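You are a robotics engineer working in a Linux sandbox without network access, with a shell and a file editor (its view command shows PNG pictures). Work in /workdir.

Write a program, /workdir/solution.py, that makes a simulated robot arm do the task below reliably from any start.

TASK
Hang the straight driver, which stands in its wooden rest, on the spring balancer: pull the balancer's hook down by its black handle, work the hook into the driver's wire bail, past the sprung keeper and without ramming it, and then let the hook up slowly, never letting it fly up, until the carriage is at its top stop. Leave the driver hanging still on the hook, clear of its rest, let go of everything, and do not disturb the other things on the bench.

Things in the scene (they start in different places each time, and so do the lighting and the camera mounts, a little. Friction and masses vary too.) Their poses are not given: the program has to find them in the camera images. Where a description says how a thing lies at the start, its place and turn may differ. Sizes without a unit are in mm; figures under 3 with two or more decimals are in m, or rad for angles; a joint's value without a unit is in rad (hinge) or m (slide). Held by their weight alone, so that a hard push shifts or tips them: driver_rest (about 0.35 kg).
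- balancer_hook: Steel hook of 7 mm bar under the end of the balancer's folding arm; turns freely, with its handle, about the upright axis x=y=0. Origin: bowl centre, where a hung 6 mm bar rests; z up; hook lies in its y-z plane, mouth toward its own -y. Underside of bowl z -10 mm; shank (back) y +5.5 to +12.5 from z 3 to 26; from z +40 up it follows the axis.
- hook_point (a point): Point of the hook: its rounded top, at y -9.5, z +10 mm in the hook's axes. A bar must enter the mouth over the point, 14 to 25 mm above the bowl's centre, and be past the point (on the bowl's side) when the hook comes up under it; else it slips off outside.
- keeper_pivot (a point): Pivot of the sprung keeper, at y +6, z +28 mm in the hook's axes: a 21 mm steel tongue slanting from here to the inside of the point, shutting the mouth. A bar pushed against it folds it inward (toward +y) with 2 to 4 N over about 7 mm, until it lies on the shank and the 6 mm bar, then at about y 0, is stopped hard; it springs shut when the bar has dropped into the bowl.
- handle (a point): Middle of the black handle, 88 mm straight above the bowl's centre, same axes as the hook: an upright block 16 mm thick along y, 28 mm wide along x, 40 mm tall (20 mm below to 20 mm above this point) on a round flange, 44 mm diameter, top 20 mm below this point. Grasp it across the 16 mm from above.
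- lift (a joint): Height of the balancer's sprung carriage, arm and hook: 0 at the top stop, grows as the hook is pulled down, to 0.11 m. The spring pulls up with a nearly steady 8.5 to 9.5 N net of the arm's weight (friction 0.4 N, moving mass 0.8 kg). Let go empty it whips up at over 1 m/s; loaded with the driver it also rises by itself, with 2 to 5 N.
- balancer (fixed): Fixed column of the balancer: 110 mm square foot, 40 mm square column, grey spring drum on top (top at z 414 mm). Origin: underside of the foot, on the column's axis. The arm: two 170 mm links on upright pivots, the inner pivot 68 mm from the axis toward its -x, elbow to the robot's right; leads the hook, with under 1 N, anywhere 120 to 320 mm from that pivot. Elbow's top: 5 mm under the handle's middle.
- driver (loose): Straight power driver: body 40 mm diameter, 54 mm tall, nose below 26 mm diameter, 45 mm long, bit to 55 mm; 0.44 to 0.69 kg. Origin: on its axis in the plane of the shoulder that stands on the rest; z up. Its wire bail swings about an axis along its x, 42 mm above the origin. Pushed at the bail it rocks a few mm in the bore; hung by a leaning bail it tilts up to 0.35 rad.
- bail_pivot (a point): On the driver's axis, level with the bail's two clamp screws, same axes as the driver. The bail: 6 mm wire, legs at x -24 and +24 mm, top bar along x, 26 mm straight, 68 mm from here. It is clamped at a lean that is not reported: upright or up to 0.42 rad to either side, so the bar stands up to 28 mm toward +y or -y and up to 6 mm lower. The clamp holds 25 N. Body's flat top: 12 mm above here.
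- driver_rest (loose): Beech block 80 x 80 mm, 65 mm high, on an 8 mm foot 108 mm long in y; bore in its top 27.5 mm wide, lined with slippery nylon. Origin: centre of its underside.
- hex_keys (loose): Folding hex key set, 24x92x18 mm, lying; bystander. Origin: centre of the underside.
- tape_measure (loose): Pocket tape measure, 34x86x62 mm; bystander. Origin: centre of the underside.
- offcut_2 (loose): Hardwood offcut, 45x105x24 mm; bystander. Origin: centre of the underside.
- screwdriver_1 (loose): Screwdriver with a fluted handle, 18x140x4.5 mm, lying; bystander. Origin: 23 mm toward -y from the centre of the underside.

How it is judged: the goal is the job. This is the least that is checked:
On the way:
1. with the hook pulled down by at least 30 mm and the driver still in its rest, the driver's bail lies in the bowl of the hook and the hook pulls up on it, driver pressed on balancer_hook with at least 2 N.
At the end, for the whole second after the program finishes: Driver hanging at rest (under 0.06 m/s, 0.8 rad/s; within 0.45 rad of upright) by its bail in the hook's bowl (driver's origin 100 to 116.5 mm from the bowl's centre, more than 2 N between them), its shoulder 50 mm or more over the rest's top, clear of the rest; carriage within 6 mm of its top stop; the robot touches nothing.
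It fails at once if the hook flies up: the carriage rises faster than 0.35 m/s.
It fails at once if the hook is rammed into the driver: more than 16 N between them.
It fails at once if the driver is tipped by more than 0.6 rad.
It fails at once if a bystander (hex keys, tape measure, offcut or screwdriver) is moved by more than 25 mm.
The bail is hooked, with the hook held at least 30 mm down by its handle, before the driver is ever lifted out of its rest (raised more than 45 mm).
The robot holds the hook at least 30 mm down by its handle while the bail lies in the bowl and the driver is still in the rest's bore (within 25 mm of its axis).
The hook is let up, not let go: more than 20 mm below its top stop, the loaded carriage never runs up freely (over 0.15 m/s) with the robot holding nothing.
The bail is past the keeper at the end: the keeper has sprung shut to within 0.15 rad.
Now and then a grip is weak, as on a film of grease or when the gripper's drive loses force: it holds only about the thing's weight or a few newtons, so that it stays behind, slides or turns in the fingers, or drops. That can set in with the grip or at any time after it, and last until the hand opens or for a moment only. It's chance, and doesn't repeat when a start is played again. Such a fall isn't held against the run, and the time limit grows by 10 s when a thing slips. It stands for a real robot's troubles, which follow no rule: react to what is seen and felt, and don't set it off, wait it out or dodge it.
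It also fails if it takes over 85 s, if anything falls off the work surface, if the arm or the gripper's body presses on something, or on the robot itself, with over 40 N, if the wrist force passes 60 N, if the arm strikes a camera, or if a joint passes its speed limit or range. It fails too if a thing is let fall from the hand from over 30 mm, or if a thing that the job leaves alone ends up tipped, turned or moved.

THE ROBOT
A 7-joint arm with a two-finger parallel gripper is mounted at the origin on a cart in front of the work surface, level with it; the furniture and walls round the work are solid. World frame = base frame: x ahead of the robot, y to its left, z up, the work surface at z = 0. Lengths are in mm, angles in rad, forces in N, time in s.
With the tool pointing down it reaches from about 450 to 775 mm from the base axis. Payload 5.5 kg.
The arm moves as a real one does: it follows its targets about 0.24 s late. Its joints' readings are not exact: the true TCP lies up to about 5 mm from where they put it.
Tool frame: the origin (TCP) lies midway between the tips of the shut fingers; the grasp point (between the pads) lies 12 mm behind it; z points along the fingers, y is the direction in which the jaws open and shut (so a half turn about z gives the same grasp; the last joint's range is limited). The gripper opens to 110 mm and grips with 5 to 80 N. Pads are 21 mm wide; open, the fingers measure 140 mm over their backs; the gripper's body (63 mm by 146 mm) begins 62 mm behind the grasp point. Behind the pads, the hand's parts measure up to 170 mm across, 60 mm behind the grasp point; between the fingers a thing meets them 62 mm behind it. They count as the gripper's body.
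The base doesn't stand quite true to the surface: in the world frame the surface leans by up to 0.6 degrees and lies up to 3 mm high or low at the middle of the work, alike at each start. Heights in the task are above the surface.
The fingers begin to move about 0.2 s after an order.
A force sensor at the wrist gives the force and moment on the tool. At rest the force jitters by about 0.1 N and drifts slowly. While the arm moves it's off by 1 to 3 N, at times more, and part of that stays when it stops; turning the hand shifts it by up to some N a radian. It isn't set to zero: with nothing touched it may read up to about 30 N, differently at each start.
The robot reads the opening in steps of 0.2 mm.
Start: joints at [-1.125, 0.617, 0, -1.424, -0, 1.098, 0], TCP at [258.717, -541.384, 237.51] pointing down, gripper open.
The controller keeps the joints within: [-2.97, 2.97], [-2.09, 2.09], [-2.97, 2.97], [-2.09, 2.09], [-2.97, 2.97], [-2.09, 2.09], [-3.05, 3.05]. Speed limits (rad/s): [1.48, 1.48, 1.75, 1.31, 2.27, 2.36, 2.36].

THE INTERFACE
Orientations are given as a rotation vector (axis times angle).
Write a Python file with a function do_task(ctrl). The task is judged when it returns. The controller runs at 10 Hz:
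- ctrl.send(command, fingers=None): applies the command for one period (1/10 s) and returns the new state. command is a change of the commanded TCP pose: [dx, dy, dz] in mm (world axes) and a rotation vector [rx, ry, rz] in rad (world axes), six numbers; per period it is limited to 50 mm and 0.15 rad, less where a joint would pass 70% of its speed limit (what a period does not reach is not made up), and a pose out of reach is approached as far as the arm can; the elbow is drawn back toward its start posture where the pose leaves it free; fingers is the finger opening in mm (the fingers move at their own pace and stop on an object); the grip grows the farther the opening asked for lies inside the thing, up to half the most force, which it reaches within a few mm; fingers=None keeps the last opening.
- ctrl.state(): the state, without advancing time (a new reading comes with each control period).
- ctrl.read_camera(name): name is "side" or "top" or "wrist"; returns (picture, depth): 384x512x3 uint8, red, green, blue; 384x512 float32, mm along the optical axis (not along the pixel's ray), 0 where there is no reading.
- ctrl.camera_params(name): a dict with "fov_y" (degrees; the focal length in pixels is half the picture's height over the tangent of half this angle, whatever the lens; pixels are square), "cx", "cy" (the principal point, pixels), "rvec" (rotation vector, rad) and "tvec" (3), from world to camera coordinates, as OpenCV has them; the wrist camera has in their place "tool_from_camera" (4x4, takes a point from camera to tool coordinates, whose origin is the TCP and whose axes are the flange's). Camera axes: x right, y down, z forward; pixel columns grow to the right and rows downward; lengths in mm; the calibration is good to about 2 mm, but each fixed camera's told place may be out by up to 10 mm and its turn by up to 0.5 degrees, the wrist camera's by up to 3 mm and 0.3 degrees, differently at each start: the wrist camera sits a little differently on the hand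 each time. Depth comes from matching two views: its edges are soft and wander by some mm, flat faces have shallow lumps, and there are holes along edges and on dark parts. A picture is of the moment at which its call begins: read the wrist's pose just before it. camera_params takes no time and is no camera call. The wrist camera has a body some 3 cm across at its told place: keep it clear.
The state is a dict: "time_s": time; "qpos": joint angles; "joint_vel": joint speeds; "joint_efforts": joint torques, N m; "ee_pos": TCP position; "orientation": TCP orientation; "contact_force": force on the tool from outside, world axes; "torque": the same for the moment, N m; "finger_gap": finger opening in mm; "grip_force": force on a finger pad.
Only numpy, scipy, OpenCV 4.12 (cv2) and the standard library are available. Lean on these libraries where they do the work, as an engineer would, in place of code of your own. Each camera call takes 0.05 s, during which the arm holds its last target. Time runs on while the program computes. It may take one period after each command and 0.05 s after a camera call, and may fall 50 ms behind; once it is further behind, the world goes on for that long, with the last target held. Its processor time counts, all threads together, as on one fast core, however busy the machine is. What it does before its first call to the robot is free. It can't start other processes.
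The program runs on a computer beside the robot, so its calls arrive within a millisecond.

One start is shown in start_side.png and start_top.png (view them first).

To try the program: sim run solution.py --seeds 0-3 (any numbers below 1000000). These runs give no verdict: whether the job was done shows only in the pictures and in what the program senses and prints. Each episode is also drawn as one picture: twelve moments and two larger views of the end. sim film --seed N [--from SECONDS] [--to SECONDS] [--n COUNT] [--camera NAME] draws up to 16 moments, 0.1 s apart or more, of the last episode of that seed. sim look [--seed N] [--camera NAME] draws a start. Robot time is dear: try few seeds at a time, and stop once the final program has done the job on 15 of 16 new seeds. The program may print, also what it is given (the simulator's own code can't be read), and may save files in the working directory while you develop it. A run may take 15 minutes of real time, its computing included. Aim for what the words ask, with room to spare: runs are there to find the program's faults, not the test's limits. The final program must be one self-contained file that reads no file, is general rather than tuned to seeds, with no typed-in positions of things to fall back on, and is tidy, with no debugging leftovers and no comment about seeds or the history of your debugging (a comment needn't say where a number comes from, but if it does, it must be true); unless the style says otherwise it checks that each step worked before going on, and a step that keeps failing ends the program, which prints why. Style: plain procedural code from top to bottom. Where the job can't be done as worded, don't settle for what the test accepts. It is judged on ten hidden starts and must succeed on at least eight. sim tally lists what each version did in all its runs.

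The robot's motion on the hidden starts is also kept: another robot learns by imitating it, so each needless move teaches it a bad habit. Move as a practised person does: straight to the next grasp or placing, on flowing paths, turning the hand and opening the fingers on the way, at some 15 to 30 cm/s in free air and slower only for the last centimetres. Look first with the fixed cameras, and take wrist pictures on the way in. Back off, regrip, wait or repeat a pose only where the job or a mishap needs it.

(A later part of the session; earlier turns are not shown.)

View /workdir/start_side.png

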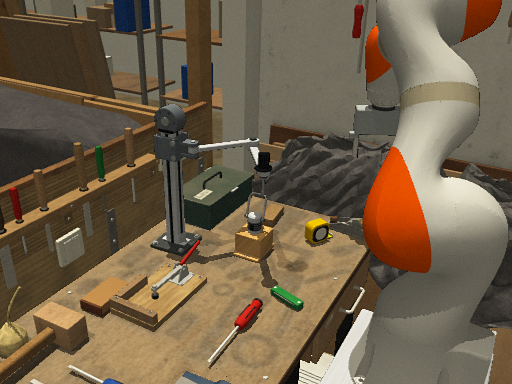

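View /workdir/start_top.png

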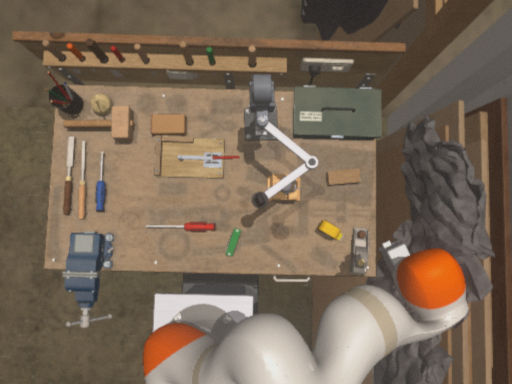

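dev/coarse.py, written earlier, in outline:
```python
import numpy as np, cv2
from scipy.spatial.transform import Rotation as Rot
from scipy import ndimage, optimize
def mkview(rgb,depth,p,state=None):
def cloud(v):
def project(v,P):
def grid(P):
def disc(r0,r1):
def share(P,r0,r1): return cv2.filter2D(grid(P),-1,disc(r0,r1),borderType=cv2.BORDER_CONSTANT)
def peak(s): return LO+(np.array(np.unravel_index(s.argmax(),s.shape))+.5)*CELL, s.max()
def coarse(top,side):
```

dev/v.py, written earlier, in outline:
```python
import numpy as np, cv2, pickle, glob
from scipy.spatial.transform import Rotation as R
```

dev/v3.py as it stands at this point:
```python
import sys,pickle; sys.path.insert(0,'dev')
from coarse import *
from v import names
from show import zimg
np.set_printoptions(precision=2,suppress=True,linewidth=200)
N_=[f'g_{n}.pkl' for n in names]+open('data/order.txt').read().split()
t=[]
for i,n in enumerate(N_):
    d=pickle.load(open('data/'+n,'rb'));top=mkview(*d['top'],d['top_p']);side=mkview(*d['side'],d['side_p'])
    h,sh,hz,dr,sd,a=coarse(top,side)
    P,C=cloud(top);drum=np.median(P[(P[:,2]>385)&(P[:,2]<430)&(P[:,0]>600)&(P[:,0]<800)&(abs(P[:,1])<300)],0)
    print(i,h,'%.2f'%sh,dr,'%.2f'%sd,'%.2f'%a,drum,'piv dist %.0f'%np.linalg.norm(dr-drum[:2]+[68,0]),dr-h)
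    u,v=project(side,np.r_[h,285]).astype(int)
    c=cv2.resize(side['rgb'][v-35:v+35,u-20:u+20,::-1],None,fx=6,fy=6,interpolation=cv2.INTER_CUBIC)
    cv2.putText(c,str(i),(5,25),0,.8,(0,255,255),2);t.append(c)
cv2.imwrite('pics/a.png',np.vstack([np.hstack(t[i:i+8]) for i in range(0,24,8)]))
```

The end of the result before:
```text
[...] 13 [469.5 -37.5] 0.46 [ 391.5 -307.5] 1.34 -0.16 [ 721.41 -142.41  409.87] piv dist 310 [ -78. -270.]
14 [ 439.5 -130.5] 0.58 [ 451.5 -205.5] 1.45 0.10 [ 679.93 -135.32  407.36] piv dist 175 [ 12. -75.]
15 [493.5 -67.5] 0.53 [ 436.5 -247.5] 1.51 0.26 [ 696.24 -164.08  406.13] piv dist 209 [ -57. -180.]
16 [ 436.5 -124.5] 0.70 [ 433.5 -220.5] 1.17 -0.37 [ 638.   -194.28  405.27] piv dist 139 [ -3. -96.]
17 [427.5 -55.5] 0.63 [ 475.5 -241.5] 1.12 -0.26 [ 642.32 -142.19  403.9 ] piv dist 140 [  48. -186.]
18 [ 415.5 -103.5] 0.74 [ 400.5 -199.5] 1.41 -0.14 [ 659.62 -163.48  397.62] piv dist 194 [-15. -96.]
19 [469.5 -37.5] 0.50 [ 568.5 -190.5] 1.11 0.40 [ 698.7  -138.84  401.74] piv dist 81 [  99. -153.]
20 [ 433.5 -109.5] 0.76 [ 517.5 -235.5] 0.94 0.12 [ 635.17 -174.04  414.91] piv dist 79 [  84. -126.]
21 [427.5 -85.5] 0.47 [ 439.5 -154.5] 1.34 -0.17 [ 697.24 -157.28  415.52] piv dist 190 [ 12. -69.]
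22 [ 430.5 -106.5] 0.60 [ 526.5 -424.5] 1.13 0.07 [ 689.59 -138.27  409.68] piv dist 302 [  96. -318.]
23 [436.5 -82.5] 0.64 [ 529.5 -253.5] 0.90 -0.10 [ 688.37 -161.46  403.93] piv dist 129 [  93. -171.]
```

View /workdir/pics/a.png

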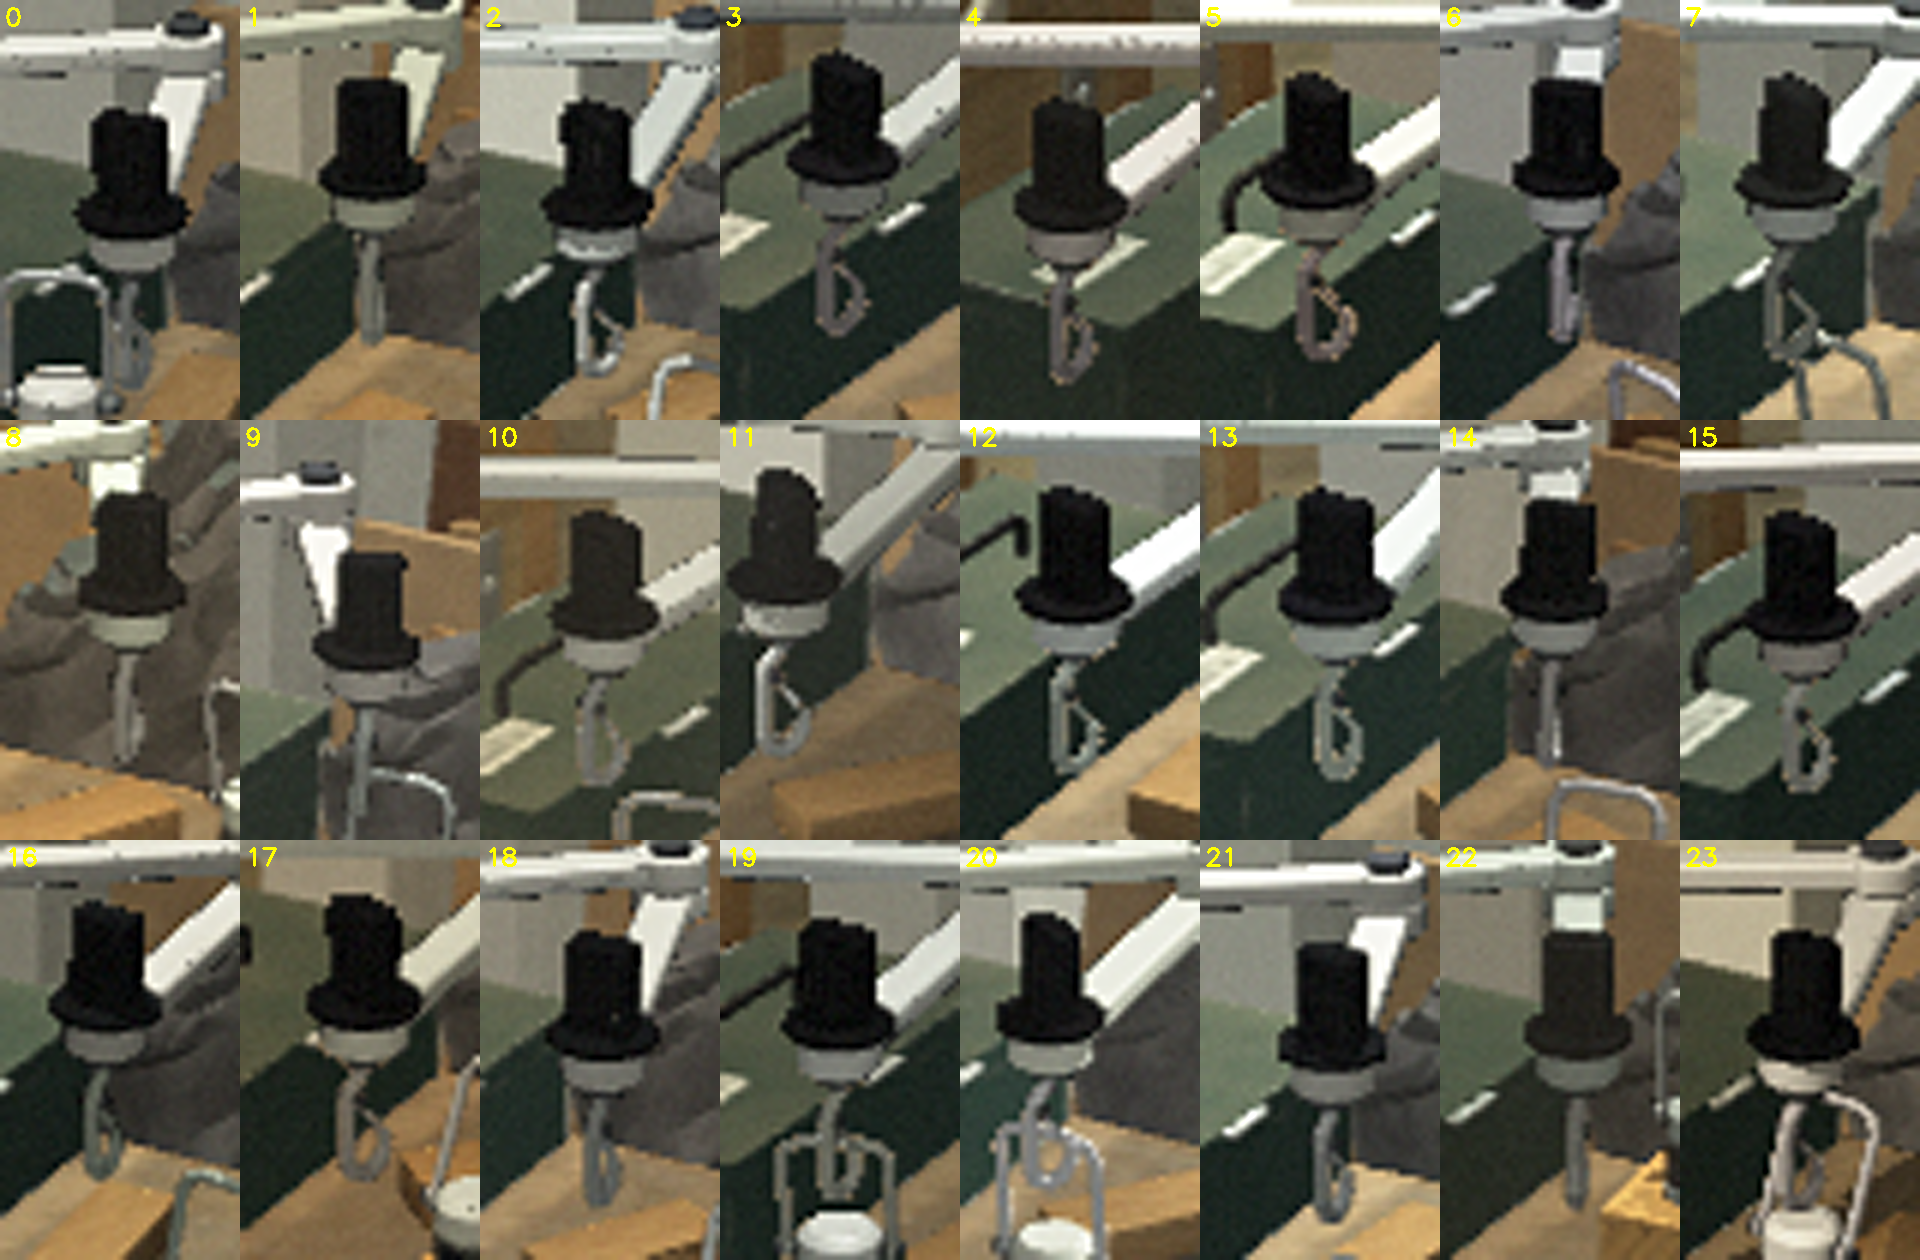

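```bash
cd /workdir; cat > dev/v4.py <<'E'
import sys,pickle; sys.path.insert(0,'dev')
from coarse import *
from v import names
N_=[f'g_{n}.pkl' for n in names]+open('data/order.txt').read().split()
t=[]
for i in (0,10,19,20,11,13,22,21):
    d=pickle.load(open('data/'+N_[i],'rb'));top=mkview(*d['top'],d['top_p']);side=mkview(*d['side'],d['side_p'])
    h,sh,hz,dr,sd,a=coarse(top,side)
    P,C=cloud(top);P=np.vstack([P]);o=np.argsort(P[:,2]);P,C=P[o],C[o]
    im=np.zeros((600,480,3),np.uint8)
    for p,c in zip(P,C):
        if 300<p[0]<900 and -470<p[1]<10 and -30<p[2]<440: cv2.circle(im,(int(10-p[1]),int(900-p[0])),2,tuple(int(x) for x in c[::-1]),-1)
    for g in range(0,600,100): cv2.line(im,(0,g),(480,g),(0,255,255)); cv2.line(im,(g+10,0),(g+10,600),(0,255,255))
    for p in(h,dr): cv2.circle(im,(int(10-p[1]),int(900-p[0])),5,(0,0,255),-1)
    cv2.putText(im,str(i),(5,25),0,.8,(0,255,255),2);t.append(im)
cv2.imwrite('pics/a.png',np.vstack([np.hstack(t[i:i+4]) for i in range(0,8,4)]))
E
python3 dev/v4.py
```

View /workdir/pics/a.png

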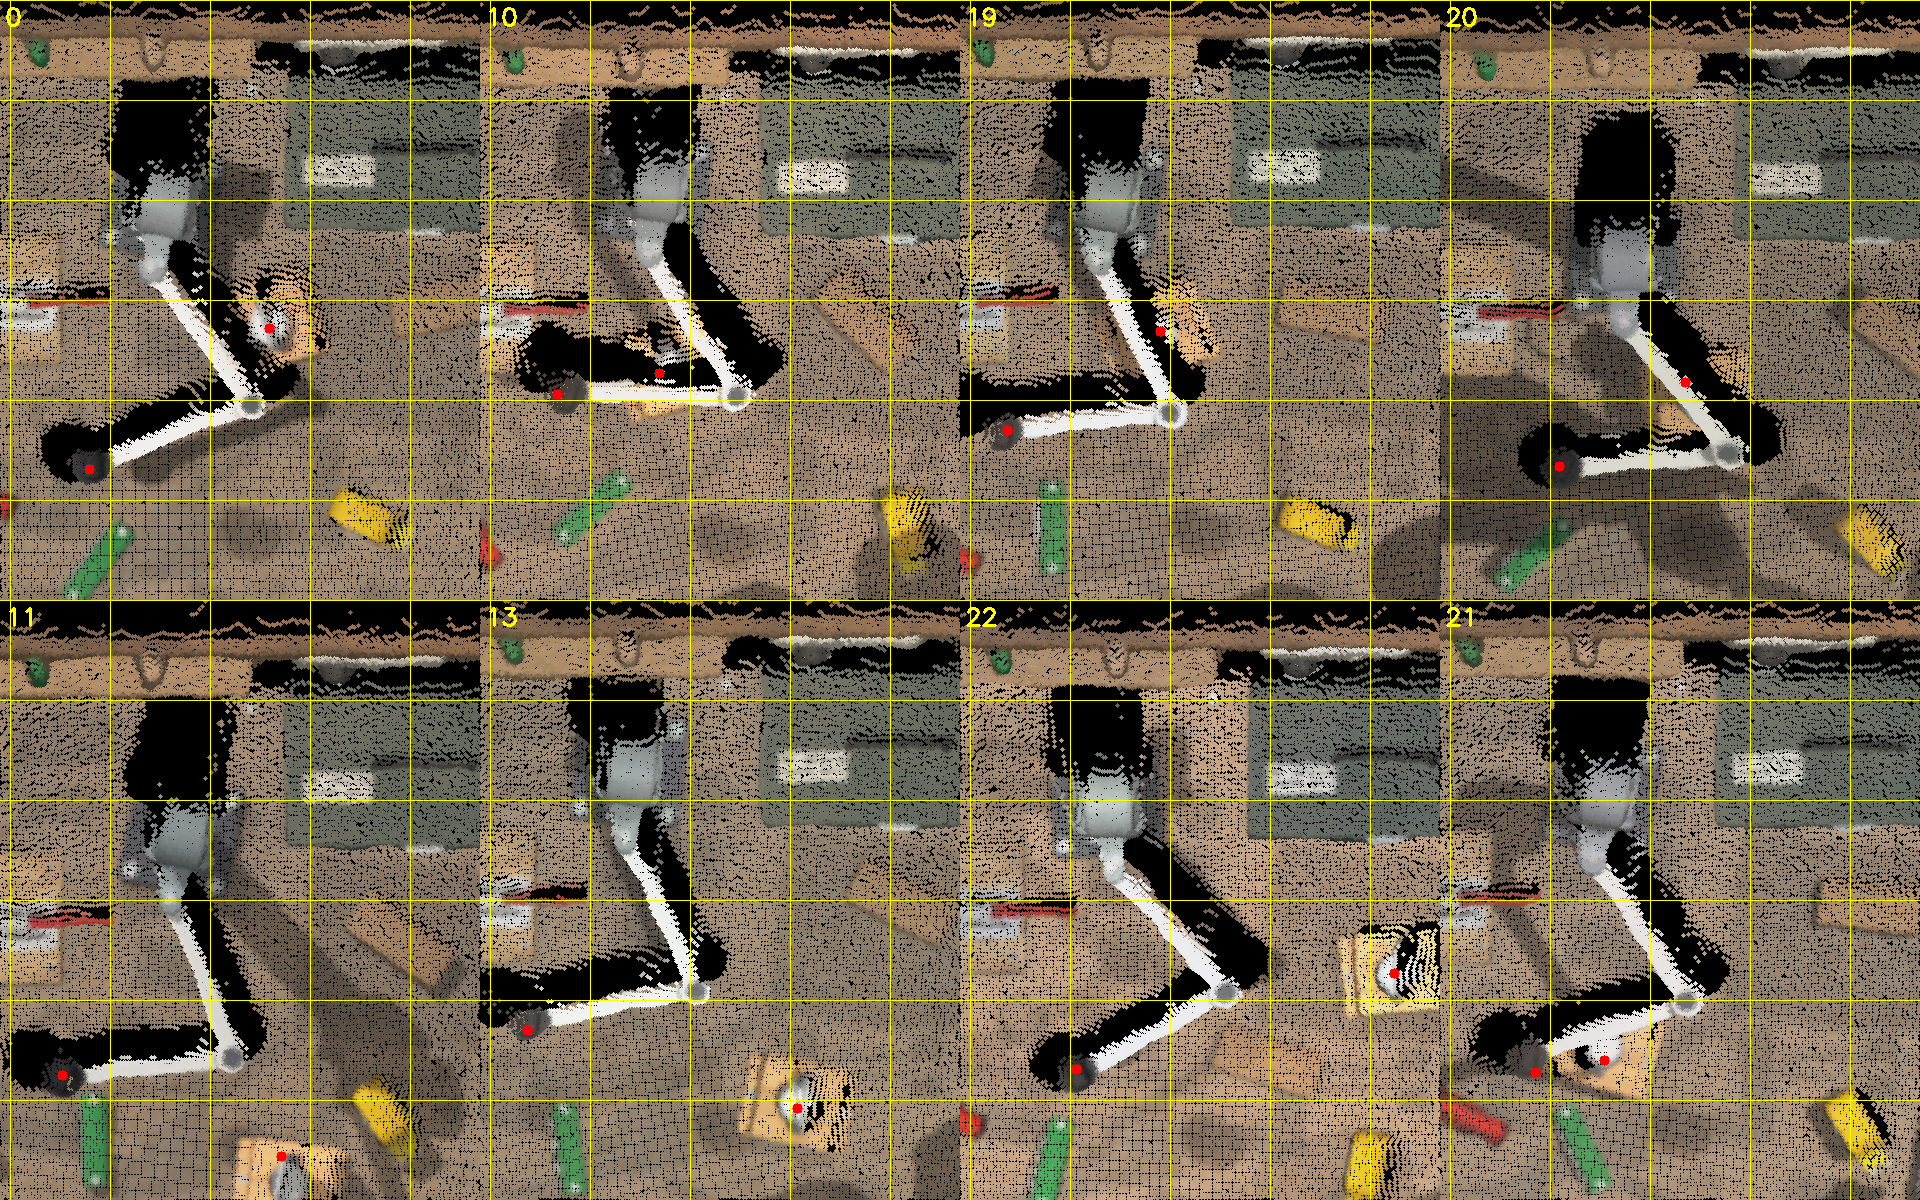

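```bash
cd /workdir; cat > solution.py <<'E'
"""Hang the driver on the spring balancer. Lengths in mm, angles in rad, forces in N."""
from types import SimpleNamespace

import cv2
import numpy as np
from scipy.optimize import least_squares
from scipy.spatial.transform import Rotation

UP = np.array([0.0, 0.0, 1.0])
PERIOD = 0.1
BOWL_DROP = 68.0
BAIL_LENGTH = 68.0
ENTRY_HEIGHT = 18.0
CELL = 3.0
MAP_LOW, MAP_HIGH = np.array([240.0, -520.0]), np.array([780.0, 320.0])


class StepFailed(Exception):
    pass


def turn(points, yaw):
    c, s = np.cos(yaw), np.sin(yaw)
    return np.asarray(points, float) @ np.array([[c, s, 0], [-s, c, 0], [0, 0, 1]])


def radius(points, centre):
    return np.linalg.norm(points[..., :2] - centre[:2], axis=-1)


def take_cloud(ctrl, name):
    state, params = ctrl.state(), ctrl.camera_params(name)
    picture, depth = ctrl.read_camera(name)
    if name == "wrist":
        mount = np.asarray(params["tool_from_camera"])
        tool = Rotation.from_rotvec(state["orientation"]).as_matrix()
        axes, eye = tool @ mount[:3, :3], tool @ mount[:3, 3] + state["ee_pos"]
    else:
        axes = Rotation.from_rotvec(params["rvec"]).as_matrix().T
        eye = -axes @ params["tvec"]
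    focal = depth.shape[0] / 2 / np.tan(np.radians(params["fov_y"]) / 2)
    kernel = np.ones((3, 3), np.uint8)
    spread = cv2.dilate(depth, kernel) - cv2.erode(np.where(depth > 0, depth, np.float32(1e4)), kernel)
    row, col = np.nonzero((depth > 0) & (spread < 12 + 0.02 * depth))
    rays = np.c_[(col - params["cx"]) / focal, (row - params["cy"]) / focal, np.ones(len(row))]
    return (rays * depth[row, col, None]) @ axes.T + eye, picture[row, col].max(axis=1)


def ring_cover(points, inner, outer):
    seen = np.zeros(((MAP_HIGH - MAP_LOW) / CELL).astype(int) + 1, np.float32)
    seen[tuple(((points[:, :2] - MAP_LOW) / CELL).astype(int).T)] = 1
    n = int(outer / CELL) + 1
    r = np.hypot(*np.mgrid[-n:n + 1, -n:n + 1]) * CELL
    ring = ((r >= inner) & (r <= outer)).astype(np.float32)
    return cv2.filter2D(seen, -1, ring / ring.sum(), borderType=cv2.BORDER_CONSTANT)


def best_cell(score):
    return MAP_LOW + (np.array(np.unravel_index(score.argmax(), score.shape)) + 0.5) * CELL


def survey(ctrl):
    clouds, shades = [], []
    for name in ("top", "side"):
        points, shade = take_cloud(ctrl, name)
        keep = ((points[:, :2] > MAP_LOW) & (points[:, :2] < MAP_HIGH)).all(axis=1) & (abs(points[:, 2] - 200) < 230)
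        points = points[keep]
        clouds.append(points - UP * np.median(points[points[:, 2] < 15, 2]))
        shades.append(shade[keep])
    points, shade = np.vstack(clouds), np.concatenate(shades)
    z = points[:, 2]
    handle_score = ring_cover(points[(shade < 70) & (z > 250)], 0, 22) - 3 * ring_cover(points[z > 365], 0, 60)
    driver_score = (ring_cover(points[(z > 100) & (z < 130)], 0, 20) + ring_cover(points[abs(z - 65) < 8], 24, 40)
                    - 2 * ring_cover(points[(z > 45) & (z < 130)], 62, 75))
    if handle_score.max() < 0.15 or driver_score.max() < 0.35:
        raise StepFailed("the fixed cameras do not show both the handle and the driver")
    handle, driver = best_cell(handle_score), best_cell(driver_score)
    handle_top = np.percentile(z[(radius(points, handle) < 20) & (z > 250)], 95)
    block = points[(radius(points, driver) < 62) & (z > 25) & (z < 72)]
    yaw = min(np.arange(-0.78, 0.78, 0.03),
              key=lambda a: np.diff(np.percentile(turn(block, -a)[:, :2], [2, 98], axis=0), axis=0).prod())
    return np.r_[handle, handle_top - 40], np.r_[driver, 119.0], yaw


def fit_handle(points, guess):
    points = points[(radius(points, guess) < 40) & (abs(points[:, 2] - guess[2] - 18) < 32)]
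    if len(points) < 300:
        return None
    top = points[points[:, 2] > np.percentile(points[:, 2], 95) - 4]
    middle = np.median(top, axis=0)
    r, below = radius(points, middle), middle[2] - points[:, 2]
    flange = points[(r < 20) & (abs(below - 39) < 4)]
    sides = points[(r < 22) & (below > 4) & (below < 33)]
    if len(flange) < 50 or len(sides) < 80:
        return None

    def off_block(q):
        out = abs(turn(sides - [q[0], q[1], 0], -q[2]))[:, :2] - [11, 5]
        return np.linalg.norm(np.maximum(out, 0), axis=1) + np.minimum(out.max(axis=1), 0) - 3

    long_axis = np.linalg.eigh(np.cov(top[radius(top, middle) < 18, :2].T))[1][:, 1]
    fit = least_squares(off_block, [*middle[:2], np.arctan(long_axis[1] / long_axis[0])],
                        loss="cauchy", f_scale=0.7, x_scale=[1, 1, 0.1], max_nfev=25)
    if np.mean(abs(fit.fun) < 1.5) < 0.6:
        return None
    return np.r_[fit.x[:2], np.median(flange[:, 2])], fit.x[2]


def off_wire(points, q):
    local = turn(points - q[:3], -q[3])
    c, s = np.cos(q[4]), np.sin(q[4])
    out = np.c_[abs(local[:, 0]) - 13, local[:, 1] * s + local[:, 2] * c - (BAIL_LENGTH - 11)]
    in_plane = np.linalg.norm(np.maximum(out, 0), axis=1) + np.minimum(out.max(axis=1), 0) - 11
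    return np.hypot(in_plane, local[:, 1] * c - local[:, 2] * s)


def near_driver(points, driver):
    points = points[abs(points[:, 2] - driver[2] - 25) < 45]
    return points[radius(points, driver) < 58]


def fit_bail(points, driver, yaw):
    body = points[(radius(points, driver) < 22) & (abs(points[:, 2] - driver[2]) < 14)]
    if len(body) < 60:
        return None
    top_z = np.percentile(body[:, 2], 65)
    top = points[(radius(points, driver) < 35) & (abs(points[:, 2] - top_z) < 1.5)]
    top_z = np.median(top[:, 2])
    centre = np.array(cv2.minEnclosingCircle(top[radius(top, top.mean(axis=0)) < 21, :2].astype(np.float32))[0])
    wire = points[(points[:, 2] > top_z + 8) & (points[:, 2] < top_z + 63)]
    if len(wire) < 60:
        return None
    wire = wire[::len(wire) // 500 + 1]
    sample = wire[::len(wire) // 100 + 1]
    starts = [np.r_[centre, top_z - 12, a, lean] for a in yaw + np.arange(-0.6, 0.61, 0.15)
              for lean in np.arange(-0.4, 0.41, 0.1)]
    start = min(starts, key=lambda q: np.minimum(off_wire(sample, q), 8).sum())

    def pose(p):
        return np.r_[p[:2], top_z - 12, p[2:]]

    fit = least_squares(lambda p: np.r_[off_wire(wire, pose(p)) - 1.5, (p[:2] - centre) * 0.7], np.delete(start, 2),
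                        loss="cauchy", x_scale=[1, 1, 0.03, 0.02], max_nfev=20)
    q = pose(fit.x)
    on_wire = wire[off_wire(wire, q) < 4]
    if len(on_wire) < 0.6 * len(wire) or np.sum(on_wire[:, 2] > top_z + 42) < 20 or abs(q[4]) > 0.55:
        return None
    bar = q[:3] + turn([0, np.sin(q[4]), np.cos(q[4])], q[3]) * BAIL_LENGTH
    return SimpleNamespace(bar=bar, top=np.r_[q[:2], top_z], yaw=q[3], lean=q[4])


def hand_rotation(yaw):
    return Rotation.from_euler("z", yaw) * Rotation.from_rotvec([0, np.pi, 0])


def start_arm(ctrl):
    state = ctrl.state()
    rotation = Rotation.from_rotvec(state["orientation"])
    ahead = rotation.apply([-1, 0, 0])
    return SimpleNamespace(ctrl=ctrl, state=state, pos=np.array(state["ee_pos"]), vel=np.zeros(3),
                           rotation=rotation, yaw=np.arctan2(ahead[1], ahead[0]))


def step(arm, pos, yaw, fingers=None):
    rotation = hand_rotation(yaw)
    arm.state = arm.ctrl.send(np.r_[pos - arm.pos, (rotation * arm.rotation.inv()).as_rotvec()], fingers)
    arm.pos, arm.rotation, arm.yaw = np.array(pos), rotation, yaw


def hold(arm, periods, fingers=None):
    arm.vel = np.zeros(3)
    forces = []
    for _ in range(periods):
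        step(arm, arm.pos, arm.yaw, fingers)
        forces.append(arm.state["contact_force"])
    return np.mean(forces[-2:], axis=0)


def glide(arm, goal, speed, yaw=None, end_vel=(0, 0, 0), fingers=None, stop=None):
    yaw = arm.yaw if yaw is None else yaw
    start, start_yaw, end_vel = arm.pos, arm.yaw, np.array(end_vel, float)
    periods = int(np.ceil(max(np.linalg.norm(goal - start) / speed, abs(yaw - start_yaw) / 0.8, 0.2) / PERIOD))
    lead, trail = arm.vel * periods * PERIOD, end_vel * periods * PERIOD
    for t in np.arange(1, periods + 1) / periods:
        blend = t * t * (3 - 2 * t)
        pos = start + (goal - start) * blend + lead * t * (1 - t) ** 2 - trail * t * t * (1 - t)
        step(arm, pos, start_yaw + (yaw - start_yaw) * blend, fingers)
        if stop is not None and stop(arm.state):
            arm.vel = np.zeros(3)
            return False
    arm.vel = end_vel
    return True


def unit(v):
    return v / np.linalg.norm(v)


def do_task(ctrl):
    arm = start_arm(ctrl)
    flange, driver, rest_yaw = survey(ctrl)
    print(flange, driver, rest_yaw)
    seen = []
    way = unit((flange - arm.pos) * [1, 1, 0])
    high = flange + 75 * UP
    glide(arm, (arm.pos + high) / 2 + [30, 0, 45], 220, yaw=-0.5, end_vel=280 * way + 50 * UP, fingers=50)
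    seen.append(near_driver(take_cloud(ctrl, "wrist")[0], driver))
    glide(arm, high - 45 * way, 230, yaw=0, end_vel=150 * way)
    points = take_cloud(ctrl, "wrist")[0]
    seen.append(near_driver(points, driver))
    flange, yaw = fit_handle(points, flange)
    print(flange, yaw)
    glide(arm, flange + 48 * UP, 90, yaw=yaw, end_vel=-60 * UP, fingers=40)
    zero = arm.state["contact_force"]
    points = take_cloud(ctrl, "wrist")[0]
    seen.append(near_driver(points, driver))
    flange, yaw = fit_handle(points, flange)
    print(flange, yaw)
    glide(arm, flange + 6 * UP, 70, yaw=yaw, end_vel=-30 * UP, fingers=26)
    glide(arm, flange - 6 * UP, 20)
    print("press", hold(arm, 3) - zero)
    hold(arm, 5, fingers=8)
    seen.append(near_driver(take_cloud(ctrl, "wrist")[0], driver))
    bail = fit_bail(np.vstack(seen), driver, rest_yaw)
    print(bail)
    back = turn([0, 1, 0], bail.yaw)
    entry = bail.bar + (BOWL_DROP - ENTRY_HEIGHT) * UP
    zero = arm.state["contact_force"]
    ok = glide(arm, entry + 30 * back, 70, yaw=bail.yaw, stop=lambda s: np.linalg.norm(s["contact_force"] - zero) > 8)
    hold(arm, 5)
    print(ok, fit_bail(near_driver(take_cloud(ctrl, "wrist")[0], driver), driver, rest_yaw))
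    take_cloud(ctrl, "side")
    if not ok:
        return
    zero = hold(arm, 2)
    glide(arm, entry + 12 * back, 25, end_vel=-10 * back)
    glide(arm, entry - 3 * back, 8, stop=lambda s: (s["contact_force"] - zero) @ back > 6)
    hold(arm, 4)
    take_cloud(ctrl, "side"); take_cloud(ctrl, "wrist")
    glide(arm, arm.pos + 26 * UP, 10)
    hold(arm, 4)
    take_cloud(ctrl, "side"); take_cloud(ctrl, "wrist")
E
cat > dev/harness.py <<'E'

import pickle as _pk, traceback as _tb, os as _os, time as _tm
_real_do_task = do_task
class _Rec:
    def __init__(s, c): s.c=c; s.log=[]; s.shots=[]; s.p=np.array(c.state()['ee_pos'])
    def state(s): return s.c.state()
    def camera_params(s,n): return s.c.camera_params(n)
    def send(s,cmd,fingers=None):
        st=s.c.send(cmd,fingers); s.p=s.p+cmd[:3]; s.log.append((st,s.p,fingers)); return st
    def read_camera(s,n):
        st=s.c.state(); r=s.c.read_camera(n); s.shots.append((n,r,s.c.camera_params(n),st)); return r
def do_task(ctrl):
    np.set_printoptions(precision=2,suppress=True,linewidth=200)
    r=_Rec(ctrl)
    try: _real_do_task(r)
    except Exception: print(_tb.format_exc())
    key=int(abs(ctrl.camera_params('side')['tvec'][0])*1000)
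    print('KEY',key)
    _pk.dump(dict(log=r.log,shots=r.shots),open('/workdir/data/r_%d.pkl'%key,'wb'))
E
cat > dev/run.sh <<'E'
#!/bin/bash
cd /workdir; cat ${2:-solution.py} dev/harness.py > dev/try.py; sim run dev/try.py --seeds $1 | tee data/last.txt
awk '/^seed [0-9]+:/{s=$2; sub(":","",s)} /KEY/{print s,$2}' data/last.txt | while read s k; do mv data/r_$k.pkl data/s$s.pkl; done
E
cat > dev/log.py <<'E'
import pickle,sys,numpy as np
from scipy.spatial.transform import Rotation as R
np.set_printoptions(precision=1,suppress=True,linewidth=200,floatmode='fixed')
d=pickle.load(open('data/s%s.pkl'%sys.argv[1],'rb'));t0,t1=float(sys.argv[2]),float(sys.argv[3])
f0=None
for s,p,f in d['log']:
    if t0<=s['time_s']<=t1:
        if f0 is None: f0=s['contact_force'];m0=s['torque']
        a=R.from_rotvec(s['orientation']).apply([-1,0,0]);y=np.arctan2(a[1],a[0]);T=R.from_euler('z',-y)
        print('%.2f'%s['time_s'],p,s['ee_pos'],'%.2f F'%y,T.apply(s['contact_force']-f0),'M',T.apply(s['torque']-m0)*1000//1,'%.1f %.1f'%(s['finger_gap'],s['grip_force']))
E
chmod +x dev/run.sh; dev/run.sh 3; python3 dev/log.py 3 2 30
```

```text
seed 3: ran (16.3 s)
  peaks (forces smoothed over 0.04 s; joint_speed as a share of its limit): {'wrist_N': 10.75, 'joint_speed': 0.27}
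  printed:
    [469.5  -53.5  300.39] [ 403.5 -257.5  119. ] -0.11999999999999944
    [472.39 -60.37 300.56] -0.2606483380614279
    [472.94 -60.72 300.49] -0.23930775337976068
    press [-0.89  0.09  8.8 ]
    namespace(bar=array([ 403.95, -228.95,  168.49]), top=array([ 402.86, -248.54,  115.38]), yaw=np.float64(-0.055769205451197096), lean=np.float64(0.2927177737043297))
    True namespace(bar=array([ 404.17, -229.01,  168.97]), top=array([ 404.52, -246.17,  115.17]), yaw=np.float64(0.0198785268814055), lean=np.float64(0.25507224934254474))
    KEY 335169
seed 3 drawn, picture: /workdir/pics/film_29_3.png
1 run
2.05 [ 429.3 -181.2  369.7] [ 417.5 -232.2  362.5] -0.39 F [0.0 0.0 0.0] M [0.0 0.0 0.0] 49.9 0.0
2.15 [ 433.5 -161.3  371.8] [ 423.4 -210.1  365.7] -0.33 F [0.2 0.2 0.7] M [-3.0 18.0 -5.0] 49.9 0.0
2.25 [ 437.5 -142.6  373.4] [ 428.5 -188.9  368.5] -0.27 F [0.9 0.5 0.3] M [ 5.0 27.0  0.0] 49.9 0.0
2.35 [ 441.6 -125.3  374.5] [ 432.9 -168.7  370.6] -0.20 F [0.8 1.0 0.1] M [ -6.0  23.0 -12.0] 49.9 0.0
2.45 [ 446.2 -109.3  375.2] [ 437.2 -149.8  372.4] -0.14 F [ 0.3 -0.1  0.2] M [19.0 14.0 14.0] 49.9 0.0
2.55 [451.7 -94.8 375.4] [ 441.5 -132.2  373.7] -0.08 F [-0.1 -0.1  0.5] M [ 3.0 33.0  1.0] 49.9 0.0
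2.70 [457.3 -82.7 374.2] [ 447.8 -110.1  374.7] -0.03 F [ 0.5  0.3 -0.7] M [ 4.0 37.0 37.0] 49.9 0.0
2.80 [462.3 -73.6 371.1] [452.0 -98.2 374.5] -0.03 F [ 0.5 -0.5  0.2] M [ 5.0 32.0 27.0] 49.9 0.0
2.90 [466.5 -67.3 366.5] [456.5 -87.6 373.2] -0.04 F [ 0.3  0.2 -0.1] M [17.0 19.0 18.0] 41.6 0.0
3.00 [469.7 -63.2 360.9] [460.9 -78.7 370.5] -0.08 F [0.3 0.2 0.0] M [19.0 24.0 23.0] 40.1 0.0
3.10 [471.7 -61.0 354.7] [464.8 -71.8 366.5] -0.12 F [-0.1 -0.1  0.2] M [14.0 15.0 14.0] 40.1 0.0
3.20 [472.4 -60.4 348.6] [467.9 -66.9 361.5] -0.17 F [0.8 0.4 0.2] M [9.0 5.0 0.0] 40.1 0.0
3.35 [472.4 -60.4 342.2] [470.7 -62.8 353.9] -0.22 F [ 0.5  0.1 -0.3] M [-14.0  15.0   9.0] 40.1 0.0
3.45 [472.5 -60.4 335.3] [471.6 -61.6 348.9] -0.24 F [0.3 0.0 0.2] M [-14.0  17.0   5.0] 40.1 0.0
3.55 [472.6 -60.5 328.3] [472.1 -61.0 343.1] -0.25 F [0.0 0.5 0.6] M [-21.0  29.0  10.0] 28.3 0.0
3.65 [472.7 -60.6 321.6] [472.4 -60.7 336.8] -0.25 F [ 0.5 -0.3  0.3] M [-16.0  23.0  11.0] 26.3 0.0
3.75 [472.8 -60.7 315.4] [472.6 -60.6 330.2] -0.25 F [0.3 0.6 0.1] M [-4.0 14.0 15.0] 26.1 0.0
3.85 [472.9 -60.7 310.3] [472.8 -60.6 323.8] -0.25 F [ 0.1 -0.1 -0.1] M [-28.0  30.0  -8.0] 26.1 0.0
3.95 [472.9 -60.7 306.5] [472.9 -60.7 317.9] -0.24 F [ 0.7  0.4 -0.0] M [-17.0  17.0   6.0] 26.1 0.0
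4.05 [472.9 -60.7 303.5] [472.9 -60.7 312.9] -0.24 F [ 0.2 -0.2  0.0] M [-26.0  20.0 -11.0] 26.1 0.0
4.15 [472.9 -60.7 300.7] [472.9 -60.7 308.7] -0.24 F [ 0.7 -0.1 -0.2] M [-17.0  18.0  -2.0] 26.1 0.0
4.25 [472.9 -60.7 298.2] [472.9 -60.7 305.1] -0.24 F [0.5 0.1 0.0] M [-28.0  21.0  -4.0] 26.1 0.0
4.35 [472.9 -60.7 296.3] [473.0 -60.7 302.1] -0.24 F [ 0.1 -0.4 -0.2] M [-26.0  13.0   8.0] 26.1 0.0
4.45 [472.9 -60.7 295.0] [472.9 -60.7 299.5] -0.24 F [ 0.1 -0.2  0.4] M [-12.0  33.0   7.0] 26.1 0.0
4.55 [472.9 -60.7 294.5] [473.0 -60.7 297.6] -0.24 F [-0.1  0.1  9.7] M [122.0 148.0  -2.0] 26.1 4.7
4.65 [472.9 -60.7 294.5] [473.1 -60.7 296.4] -0.24 F [-0.1  0.4  9.1] M [122.0 155.0 -22.0] 26.1 4.4
4.75 [472.9 -60.7 294.5] [473.1 -60.7 295.6] -0.24 F [0.0 0.2 9.0] M [132.0 155.0  -9.0] 26.1 4.4
4.85 [472.9 -60.7 294.5] [473.1 -60.7 295.2] -0.24 F [-0.3  0.5  9.0] M [120.0 144.0 -13.0] 26.1 4.4
4.95 [472.9 -60.7 294.5] [473.1 -60.7 295.0] -0.24 F [-0.4  0.4  9.1] M [125.0 134.0 -16.0] 26.1 4.4
5.05 [472.9 -60.7 294.5] [473.1 -60.7 294.9] -0.24 F [-0.2  0.4  9.0] M [126.0 142.0 -17.0] 26.1 4.5
5.15 [472.9 -60.7 294.5] [473.1 -60.7 294.8] -0.24 F [0.3 0.5 8.6] M [262.0  96.0  -1.0] 16.0 40.7
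5.25 [472.9 -60.7 294.5] [473.1 -60.7 294.8] -0.24 F [0.1 0.2 8.8] M [238.0 120.0  -2.0] 16.0 40.7
5.35 [472.9 -60.7 294.5] [473.1 -60.7 294.8] -0.24 F [0.3 0.3 8.8] M [216.0 115.0   4.0] 16.0 40.7
5.50 [472.6 -61.4 294.1] [473.1 -60.8 294.8] -0.24 F [0.1 0.4 8.9] M [265.0 103.0   8.0] 16.0 40.7
5.60 [471.7 -63.2 293.1] [473.0 -61.0 294.6] -0.24 F [0.3 0.6 9.0] M [302.0 105.0   1.0] 16.0 40.7
5.70 [470.3 -66.2 291.5] [472.6 -61.9 294.1] -0.24 F [0.4 1.0 9.3] M [314.0 101.0  25.0] 16.0 40.7
5.80 [468.3 -70.2 289.3] [471.7 -63.7 293.1] -0.24 F [1.1 0.7 9.1] M [320.0  60.0  13.0] 16.0 40.7
5.90 [465.9 -75.1 286.6] [470.4 -66.4 291.6] -0.23 F [0.3 0.9 9.0] M [355.0  58.0  16.0] 16.0 40.7
6.00 [463.2 -80.8 283.5] [468.7 -70.1 289.6] -0.23 F [0.2 0.8 9.0] M [386.0  70.0  19.0] 16.0 40.7
6.10 [460.1 -87.2 280.0] [466.4 -74.6 287.1] -0.22 F [0.8 0.7 9.1] M [445.0  53.0   5.0] 16.0 40.7
6.20 [456.7 -94.1 276.1] [463.9 -80.0 284.2] -0.21 F [0.7 0.2 9.5] M [482.0  71.0  23.0] 16.0 40.8
6.30 [ 453.0 -101.6  272.0] [461.0 -86.1 280.8] -0.21 F [0.8 0.6 9.5] M [541.0  61.0  30.0] 16.0 40.7
6.40 [ 449.2 -109.4  267.7] [457.8 -92.8 277.2] -0.20 F [0.8 1.2 8.8] M [605.0  44.0  28.0] 16.0 40.7
6.50 [ 445.3 -117.5  263.3] [454.3 -99.9 273.2] -0.19 F [0.5 0.7 9.4] M [668.0  51.0  19.0] 16.0 40.6
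6.60 [ 441.3 -125.7  258.8] [ 450.6 -107.5  269.1] -0.18 F [ 0.9  0.8 10.1] M [724.0  29.0  30.0] 16.0 40.6
6.70 [ 437.3 -134.0  254.2] [ 446.8 -115.4  264.7] -0.17 F [0.5 1.0 9.3] M [779.0   7.0  26.0] 16.0 40.5
6.80 [ 433.3 -142.2  249.7] [ 442.9 -123.5  260.3] -0.16 F [0.7 0.4 8.8] M [858.0  -4.0  38.0] 16.0 40.5
6.90 [ 429.3 -150.3  245.2] [ 438.9 -131.7  255.8] -0.15 F [0.8 0.6 8.9] M [902.0   1.0  20.0] 16.0 40.4
7.00 [ 425.5 -158.1  240.9] [ 435.0 -139.8  251.3] -0.13 F [1.0 0.2 9.7] M [960.0  -7.0  23.0] 16.0 40.4
7.10 [ 421.9 -165.6  236.9] [ 431.1 -147.8  246.9] -0.12 F [1.1 0.3 9.2] M [992.0 -36.0  37.0] 16.0 40.4
7.20 [ 418.5 -172.5  233.0] [ 427.3 -155.6  242.6] -0.11 F [1.0 0.3 9.4] M [1069.0  -39.0   35.0] 16.0 40.4
7.30 [ 415.4 -178.9  229.5] [ 423.7 -163.0  238.6] -0.10 F [0.5 0.2 8.9] M [1092.0  -49.0   34.0] 16.0 40.3
7.40 [ 412.6 -184.6  226.4] [ 420.2 -170.0  234.7] -0.09 F [0.6 0.3 9.1] M [1137.0  -74.0   19.0] 16.0 40.3
7.50 [ 410.2 -189.5  223.7] [ 417.0 -176.4  231.2] -0.09 F [1.4 0.0 9.3] M [1169.0  -84.0   35.0] 16.0 40.4
7.60 [ 408.3 -193.5  221.5] [ 414.2 -182.2  228.0] -0.08 F [ 0.8 -0.2  9.7] M [1188.0  -77.0   18.0] 16.0 40.4
7.70 [ 406.8 -196.5  219.9] [ 411.7 -187.2  225.2] -0.07 F [ 0.7 -0.1  9.5] M [1213.0  -70.0   27.0] 16.0 40.5
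7.80 [ 405.9 -198.4  218.8] [ 409.7 -191.3  223.0] -0.07 F [ 0.5 -0.6  9.3] M [1225.0  -89.0   21.0] 16.0 40.5
7.90 [ 405.6 -199.0  218.5] [ 408.1 -194.5  221.2] -0.06 F [ 0.3 -0.3  9.6] M [1240.0  -80.0   31.0] 16.0 40.5
8.00 [ 405.6 -199.0  218.5] [ 407.0 -196.6  220.1] -0.06 F [0.3 0.0 9.3] M [1234.0  -64.0   33.0] 16.0 40.6
8.10 [ 405.6 -199.0  218.5] [ 406.4 -197.8  219.4] -0.06 F [ 0.6 -0.1  9.4] M [1250.0  -63.0   32.0] 16.0 40.6
8.20 [ 405.6 -199.0  218.5] [ 406.1 -198.4  219.1] -0.06 F [ 0.5 -0.2  9.3] M [1255.0  -78.0   30.0] 16.0 40.6
8.30 [ 405.6 -199.0  218.5] [ 405.9 -198.7  218.9] -0.06 F [ 0.4 -0.0  9.6] M [1263.0  -65.0   22.0] 16.0 40.6
8.40 [ 405.6 -199.0  218.5] [ 405.9 -198.9  218.8] -0.06 F [ 0.6 -0.2  9.5] M [1262.0  -67.0   29.0] 16.0 40.6
8.60 [ 405.6 -199.0  218.5] [ 405.8 -199.0  218.7] -0.06 F [ 0.5 -0.0  9.3] M [1268.0  -65.0   26.0] 16.0 40.6
8.70 [ 405.6 -199.0  218.5] [ 405.8 -199.0  218.7] -0.06 F [ 0.4 -0.0  9.2] M [1260.0  -67.0   27.0] 16.0 40.6
8.80 [ 405.6 -199.7  218.5] [ 405.8 -199.0  218.7] -0.06 F [0.5 0.2 9.3] M [1272.0  -68.0   24.0] 16.0 40.6
8.90 [ 405.5 -201.4  218.5] [ 405.8 -199.3  218.7] -0.06 F [0.5 0.2 9.1] M [1278.0  -63.0   36.0] 16.0 40.6
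9.00 [ 405.3 -204.0  218.5] [ 405.7 -200.2  218.7] -0.06 F [1.0 0.2 9.2] M [1302.0  -56.0   24.0] 16.0 40.7
9.10 [ 405.2 -207.0  218.5] [ 405.6 -201.7  218.7] -0.06 F [0.8 0.6 9.2] M [1315.0  -59.0   40.0] 16.0 40.7
9.20 [ 405.0 -210.1  218.5] [ 405.5 -203.9  218.7] -0.06 F [0.4 0.2 9.1] M [1310.0  -44.0   14.0] 16.0 40.8
9.30 [ 404.8 -213.0  218.5] [ 405.4 -206.5  218.7] -0.06 F [0.2 0.3 9.5] M [1323.0  -46.0   29.0] 16.0 40.8
9.40 [ 404.7 -215.4  218.5] [ 405.2 -209.3  218.7] -0.06 F [0.3 0.0 9.0] M [1322.0  -50.0   23.0] 16.0 40.9
9.50 [ 404.6 -217.0  218.5] [ 405.1 -211.9  218.7] -0.06 F [ 0.8 -0.3  9.4] M [1320.0  -39.0   32.0] 16.0 40.9
9.60 [ 404.6 -218.0  218.5] [ 404.9 -214.1  218.7] -0.06 F [ 0.4 -0.0  9.1] M [1332.0  -53.0   26.0] 16.0 41.0
9.70 [ 404.5 -219.0  218.5] [ 404.8 -215.9  218.7] -0.06 F [ 0.3 -0.0  9.0] M [1330.0  -30.0   23.0] 16.0 41.0
9.80 [ 404.4 -220.1  218.5] [ 404.7 -217.3  218.7] -0.06 F [0.6 0.1 8.9] M [1338.0  -41.0   19.0] 16.0 41.0
9.90 [ 404.4 -221.2  218.5] [ 404.7 -218.5  218.7] -0.06 F [0.5 0.0 9.0] M [1352.0  -27.0   25.0] 16.0 41.0
10.00 [ 404.3 -222.2  218.5] [ 404.6 -219.7  218.7] -0.06 F [0.5 0.2 8.8] M [1355.0  -24.0   17.0] 16.0 41.1
10.10 [ 404.3 -223.3  218.5] [ 404.5 -220.8  218.7] -0.06 F [0.9 0.8 8.5] M [1435.0  -43.0   25.0] 16.0 41.1
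10.20 [ 404.2 -224.4  218.5] [ 404.5 -221.8  218.7] -0.06 F [0.5 0.9 8.6] M [1506.0  -25.0   22.0] 16.0 41.0
10.30 [ 404.2 -225.4  218.5] [ 404.4 -222.9  218.7] -0.06 F [0.4 0.6 8.5] M [1519.0  -39.0   21.0] 16.0 41.0
10.40 [ 404.1 -226.4  218.5] [ 404.3 -223.9  218.7] -0.06 F [0.4 1.2 7.9] M [1571.0  -29.0   37.0] 16.0 41.0
10.50 [ 404.0 -227.3  218.5] [ 404.3 -224.9  218.7] -0.06 F [0.0 1.1 8.6] M [1558.0  -20.0   26.0] 16.0 41.0
10.60 [ 404.0 -228.2  218.5] [ 404.2 -225.9  218.7] -0.06 F [0.3 1.3 8.2] M [1559.0  -19.0   26.0] 16.0 41.0
10.70 [ 404.0 -229.0  218.5] [ 404.2 -226.9  218.7] -0.06 F [0.6 1.0 8.1] M [1551.0  -21.0   33.0] 16.0 41.0
10.80 [ 403.9 -229.7  218.5] [ 404.1 -227.7  218.7] -0.06 F [0.4 1.5 8.1] M [1619.0  -35.0   30.0] 16.0 41.0
10.90 [ 403.9 -230.3  218.5] [ 404.1 -228.5  218.7] -0.06 F [0.4 1.5 8.0] M [1669.0  -39.0   22.0] 16.0 41.0
11.00 [ 403.8 -230.9  218.5] [ 404.0 -229.3  218.7] -0.06 F [0.7 1.8 8.1] M [1688.0  -28.0   25.0] 16.0 41.0
11.10 [ 403.8 -231.3  218.5] [ 404.0 -229.9  218.7] -0.06 F [0.6 1.9 8.2] M [1715.0  -37.0   18.0] 16.0 40.9
11.20 [ 403.8 -231.7  218.5] [ 404.0 -230.5  218.7] -0.06 F [0.6 2.2 8.2] M [1732.0  -36.0   21.0] 16.0 40.9
11.30 [ 403.8 -231.9  218.5] [ 403.9 -230.9  218.7] -0.06 F [0.4 1.9 7.8] M [1743.0  -36.0   37.0] 16.0 40.9
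11.40 [ 403.8 -231.9  218.5] [ 403.9 -231.3  218.7] -0.06 F [0.5 2.2 8.0] M [1778.0  -28.0   31.0] 16.0 40.9
11.50 [ 403.8 -231.9  218.5] [ 403.9 -231.5  218.7] -0.06 F [0.3 2.3 7.8] M [1772.0  -26.0   31.0] 16.0 40.9
11.60 [ 403.8 -231.9  218.5] [ 403.9 -231.6  218.7] -0.06 F [0.3 2.1 7.9] M [1765.0  -42.0   23.0] 16.0 40.9
11.70 [ 403.8 -231.9  218.5] [ 403.9 -231.7  218.7] -0.06 F [0.3 2.2 8.0] M [1779.0  -35.0   31.0] 16.0 40.9
11.80 [ 403.8 -231.9  218.5] [ 403.9 -231.7  218.7] -0.06 F [0.2 2.3 7.8] M [1772.0  -32.0   13.0] 16.0 40.9
12.00 [ 403.8 -231.9  218.6] [ 403.9 -231.8  218.7] -0.06 F [0.4 2.3 7.9] M [1786.0  -25.0   29.0] 16.0 40.9
12.10 [ 403.8 -231.9  218.9] [ 403.9 -231.8  218.7] -0.06 F [0.2 2.0 7.6] M [1743.0  -34.0   16.0] 16.0 40.9
12.20 [ 403.8 -231.9  219.4] [ 403.9 -231.8  218.9] -0.06 F [0.2 1.8 7.0] M [1702.0  -44.0   23.0] 16.0 40.9
12.30 [ 403.8 -231.9  220.1] [ 403.9 -231.8  219.2] -0.06 F [0.4 1.8 7.1] M [1681.0  -45.0   19.0] 16.0 40.9
12.40 [ 403.8 -231.9  221.0] [ 403.9 -231.8  219.6] -0.06 F [0.5 1.6 7.4] M [1682.0  -63.0   31.0] 16.0 40.9
12.50 [ 403.8 -231.9  222.0] [ 403.9 -231.8  220.3] -0.06 F [0.5 1.7 7.3] M [1675.0  -58.0   20.0] 16.0 40.9
12.60 [ 403.8 -231.9  223.1] [ 403.9 -231.8  221.1] -0.06 F [0.6 1.9 7.4] M [1671.0  -63.0   31.0] 16.0 40.9
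12.70 [ 403.8 -231.9  224.4] [ 403.9 -231.8  222.0] -0.06 F [0.4 1.6 7.2] M [1648.0  -78.0   21.0] 16.0 40.9
12.80 [ 403.8 -231.9  225.7] [ 403.9 -231.8  223.1] -0.06 F [0.5 1.5 7.5] M [1655.0  -74.0    7.0] 16.0 41.0
12.90 [ 403.8 -231.9  227.1] [ 403.9 -231.8  224.3] -0.06 F [0.7 1.8 7.4] M [1624.0  -79.0   12.0] 16.0 41.0
13.00 [ 403.8 -231.9  228.5] [ 403.9 -231.8  225.6] -0.06 F [0.7 1.5 7.3] M [1639.0  -83.0   17.0] 16.0 41.0
13.10 [ 403.8 -231.9  230.0] [ 403.9 -231.8  226.9] -0.06 F [0.6 1.5 7.6] M [1628.0  -92.0   20.0] 16.0 41.0
13.20 [ 403.8 -231.9  231.5] [ 403.9 -231.8  228.3] -0.06 F [0.7 1.5 7.9] M [1621.0  -78.0   14.0] 16.0 41.0
13.30 [ 403.8 -231.9  233.0] [ 403.9 -231.8  229.8] -0.06 F [0.6 1.3 8.1] M [1622.0  -62.0   16.0] 16.0 41.1
13.40 [ 403.8 -231.9  234.5] [ 403.9 -231.8  231.3] -0.06 F [0.8 1.3 8.8] M [1627.0 -107.0    7.0] 16.0 41.2
13.50 [ 403.8 -231.9  235.9] [ 403.9 -231.9  232.8] -0.06 F [0.8 0.2 8.2] M [1334.0  -50.0   22.0] 16.0 41.2
13.60 [ 403.8 -231.9  237.3] [ 403.9 -231.9  234.2] -0.06 F [1.0 0.4 6.1] M [1415.0  -86.0   13.0] 16.0 41.0
13.70 [ 403.8 -231.9  238.6] [ 403.9 -231.9  235.5] -0.06 F [ 0.9 -0.5  2.2] M [1157.0  -98.0    8.0] 16.0 40.6
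13.80 [ 403.8 -231.9  239.9] [ 403.8 -231.9  236.9] -0.06 F [ 0.5 -0.8  2.7] M [1171.0 -104.0   27.0] 16.0 40.5
13.90 [ 403.8 -231.9  241.0] [ 403.8 -231.9  238.2] -0.06 F [ 0.7 -0.7  2.4] M [1156.0 -106.0   17.0] 16.0 40.5
14.00 [ 403.8 -231.9  242.0] [ 403.8 -231.9  239.4] -0.06 F [ 0.6 -0.5  2.6] M [1153.0 -112.0   27.0] 16.0 40.5
14.10 [ 403.8 -231.9  242.8] [ 403.8 -231.9  240.6] -0.06 F [ 0.5 -0.4  2.5] M [1158.0  -98.0    5.0] 16.0 40.5
14.20 [ 403.8 -231.9  243.5] [ 403.8 -231.9  241.6] -0.06 F [ 0.7 -0.4  2.2] M [1158.0  -98.0   19.0] 16.0 40.5
14.30 [ 403.8 -231.9  244.1] [ 403.8 -231.9  242.5] -0.06 F [ 0.9 -0.6  2.3] M [1152.0 -108.0   16.0] 16.0 40.5
14.40 [ 403.8 -231.9  244.4] [ 403.8 -231.9  243.2] -0.06 F [ 0.9 -1.0  2.2] M [1132.0 -116.0   12.0] 16.0 40.5
14.50 [ 403.8 -231.9  244.5] [ 403.8 -231.9  243.7] -0.06 F [ 0.8 -0.7  2.2] M [1145.0  -98.0   10.0] 16.0 40.5
14.60 [ 403.8 -231.9  244.5] [ 403.8 -231.9  244.1] -0.06 F [ 0.4 -0.8  2.2] M [1144.0  -92.0    7.0] 16.0 40.5
14.70 [ 403.8 -231.9  244.5] [ 403.8 -231.9  244.3] -0.06 F [ 0.4 -0.6  2.3] M [1156.0 -107.0    4.0] 16.0 40.5
14.80 [ 403.8 -231.9  244.5] [ 403.8 -231.9  244.4] -0.06 F [ 0.5 -0.7  2.2] M [1141.0 -104.0    4.0] 16.0 40.5
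14.90 [ 403.8 -231.9  244.5] [ 403.8 -231.9  244.5] -0.06 F [ 0.3 -0.8  2.1] M [1154.0 -100.0    8.0] 16.0 40.5
```

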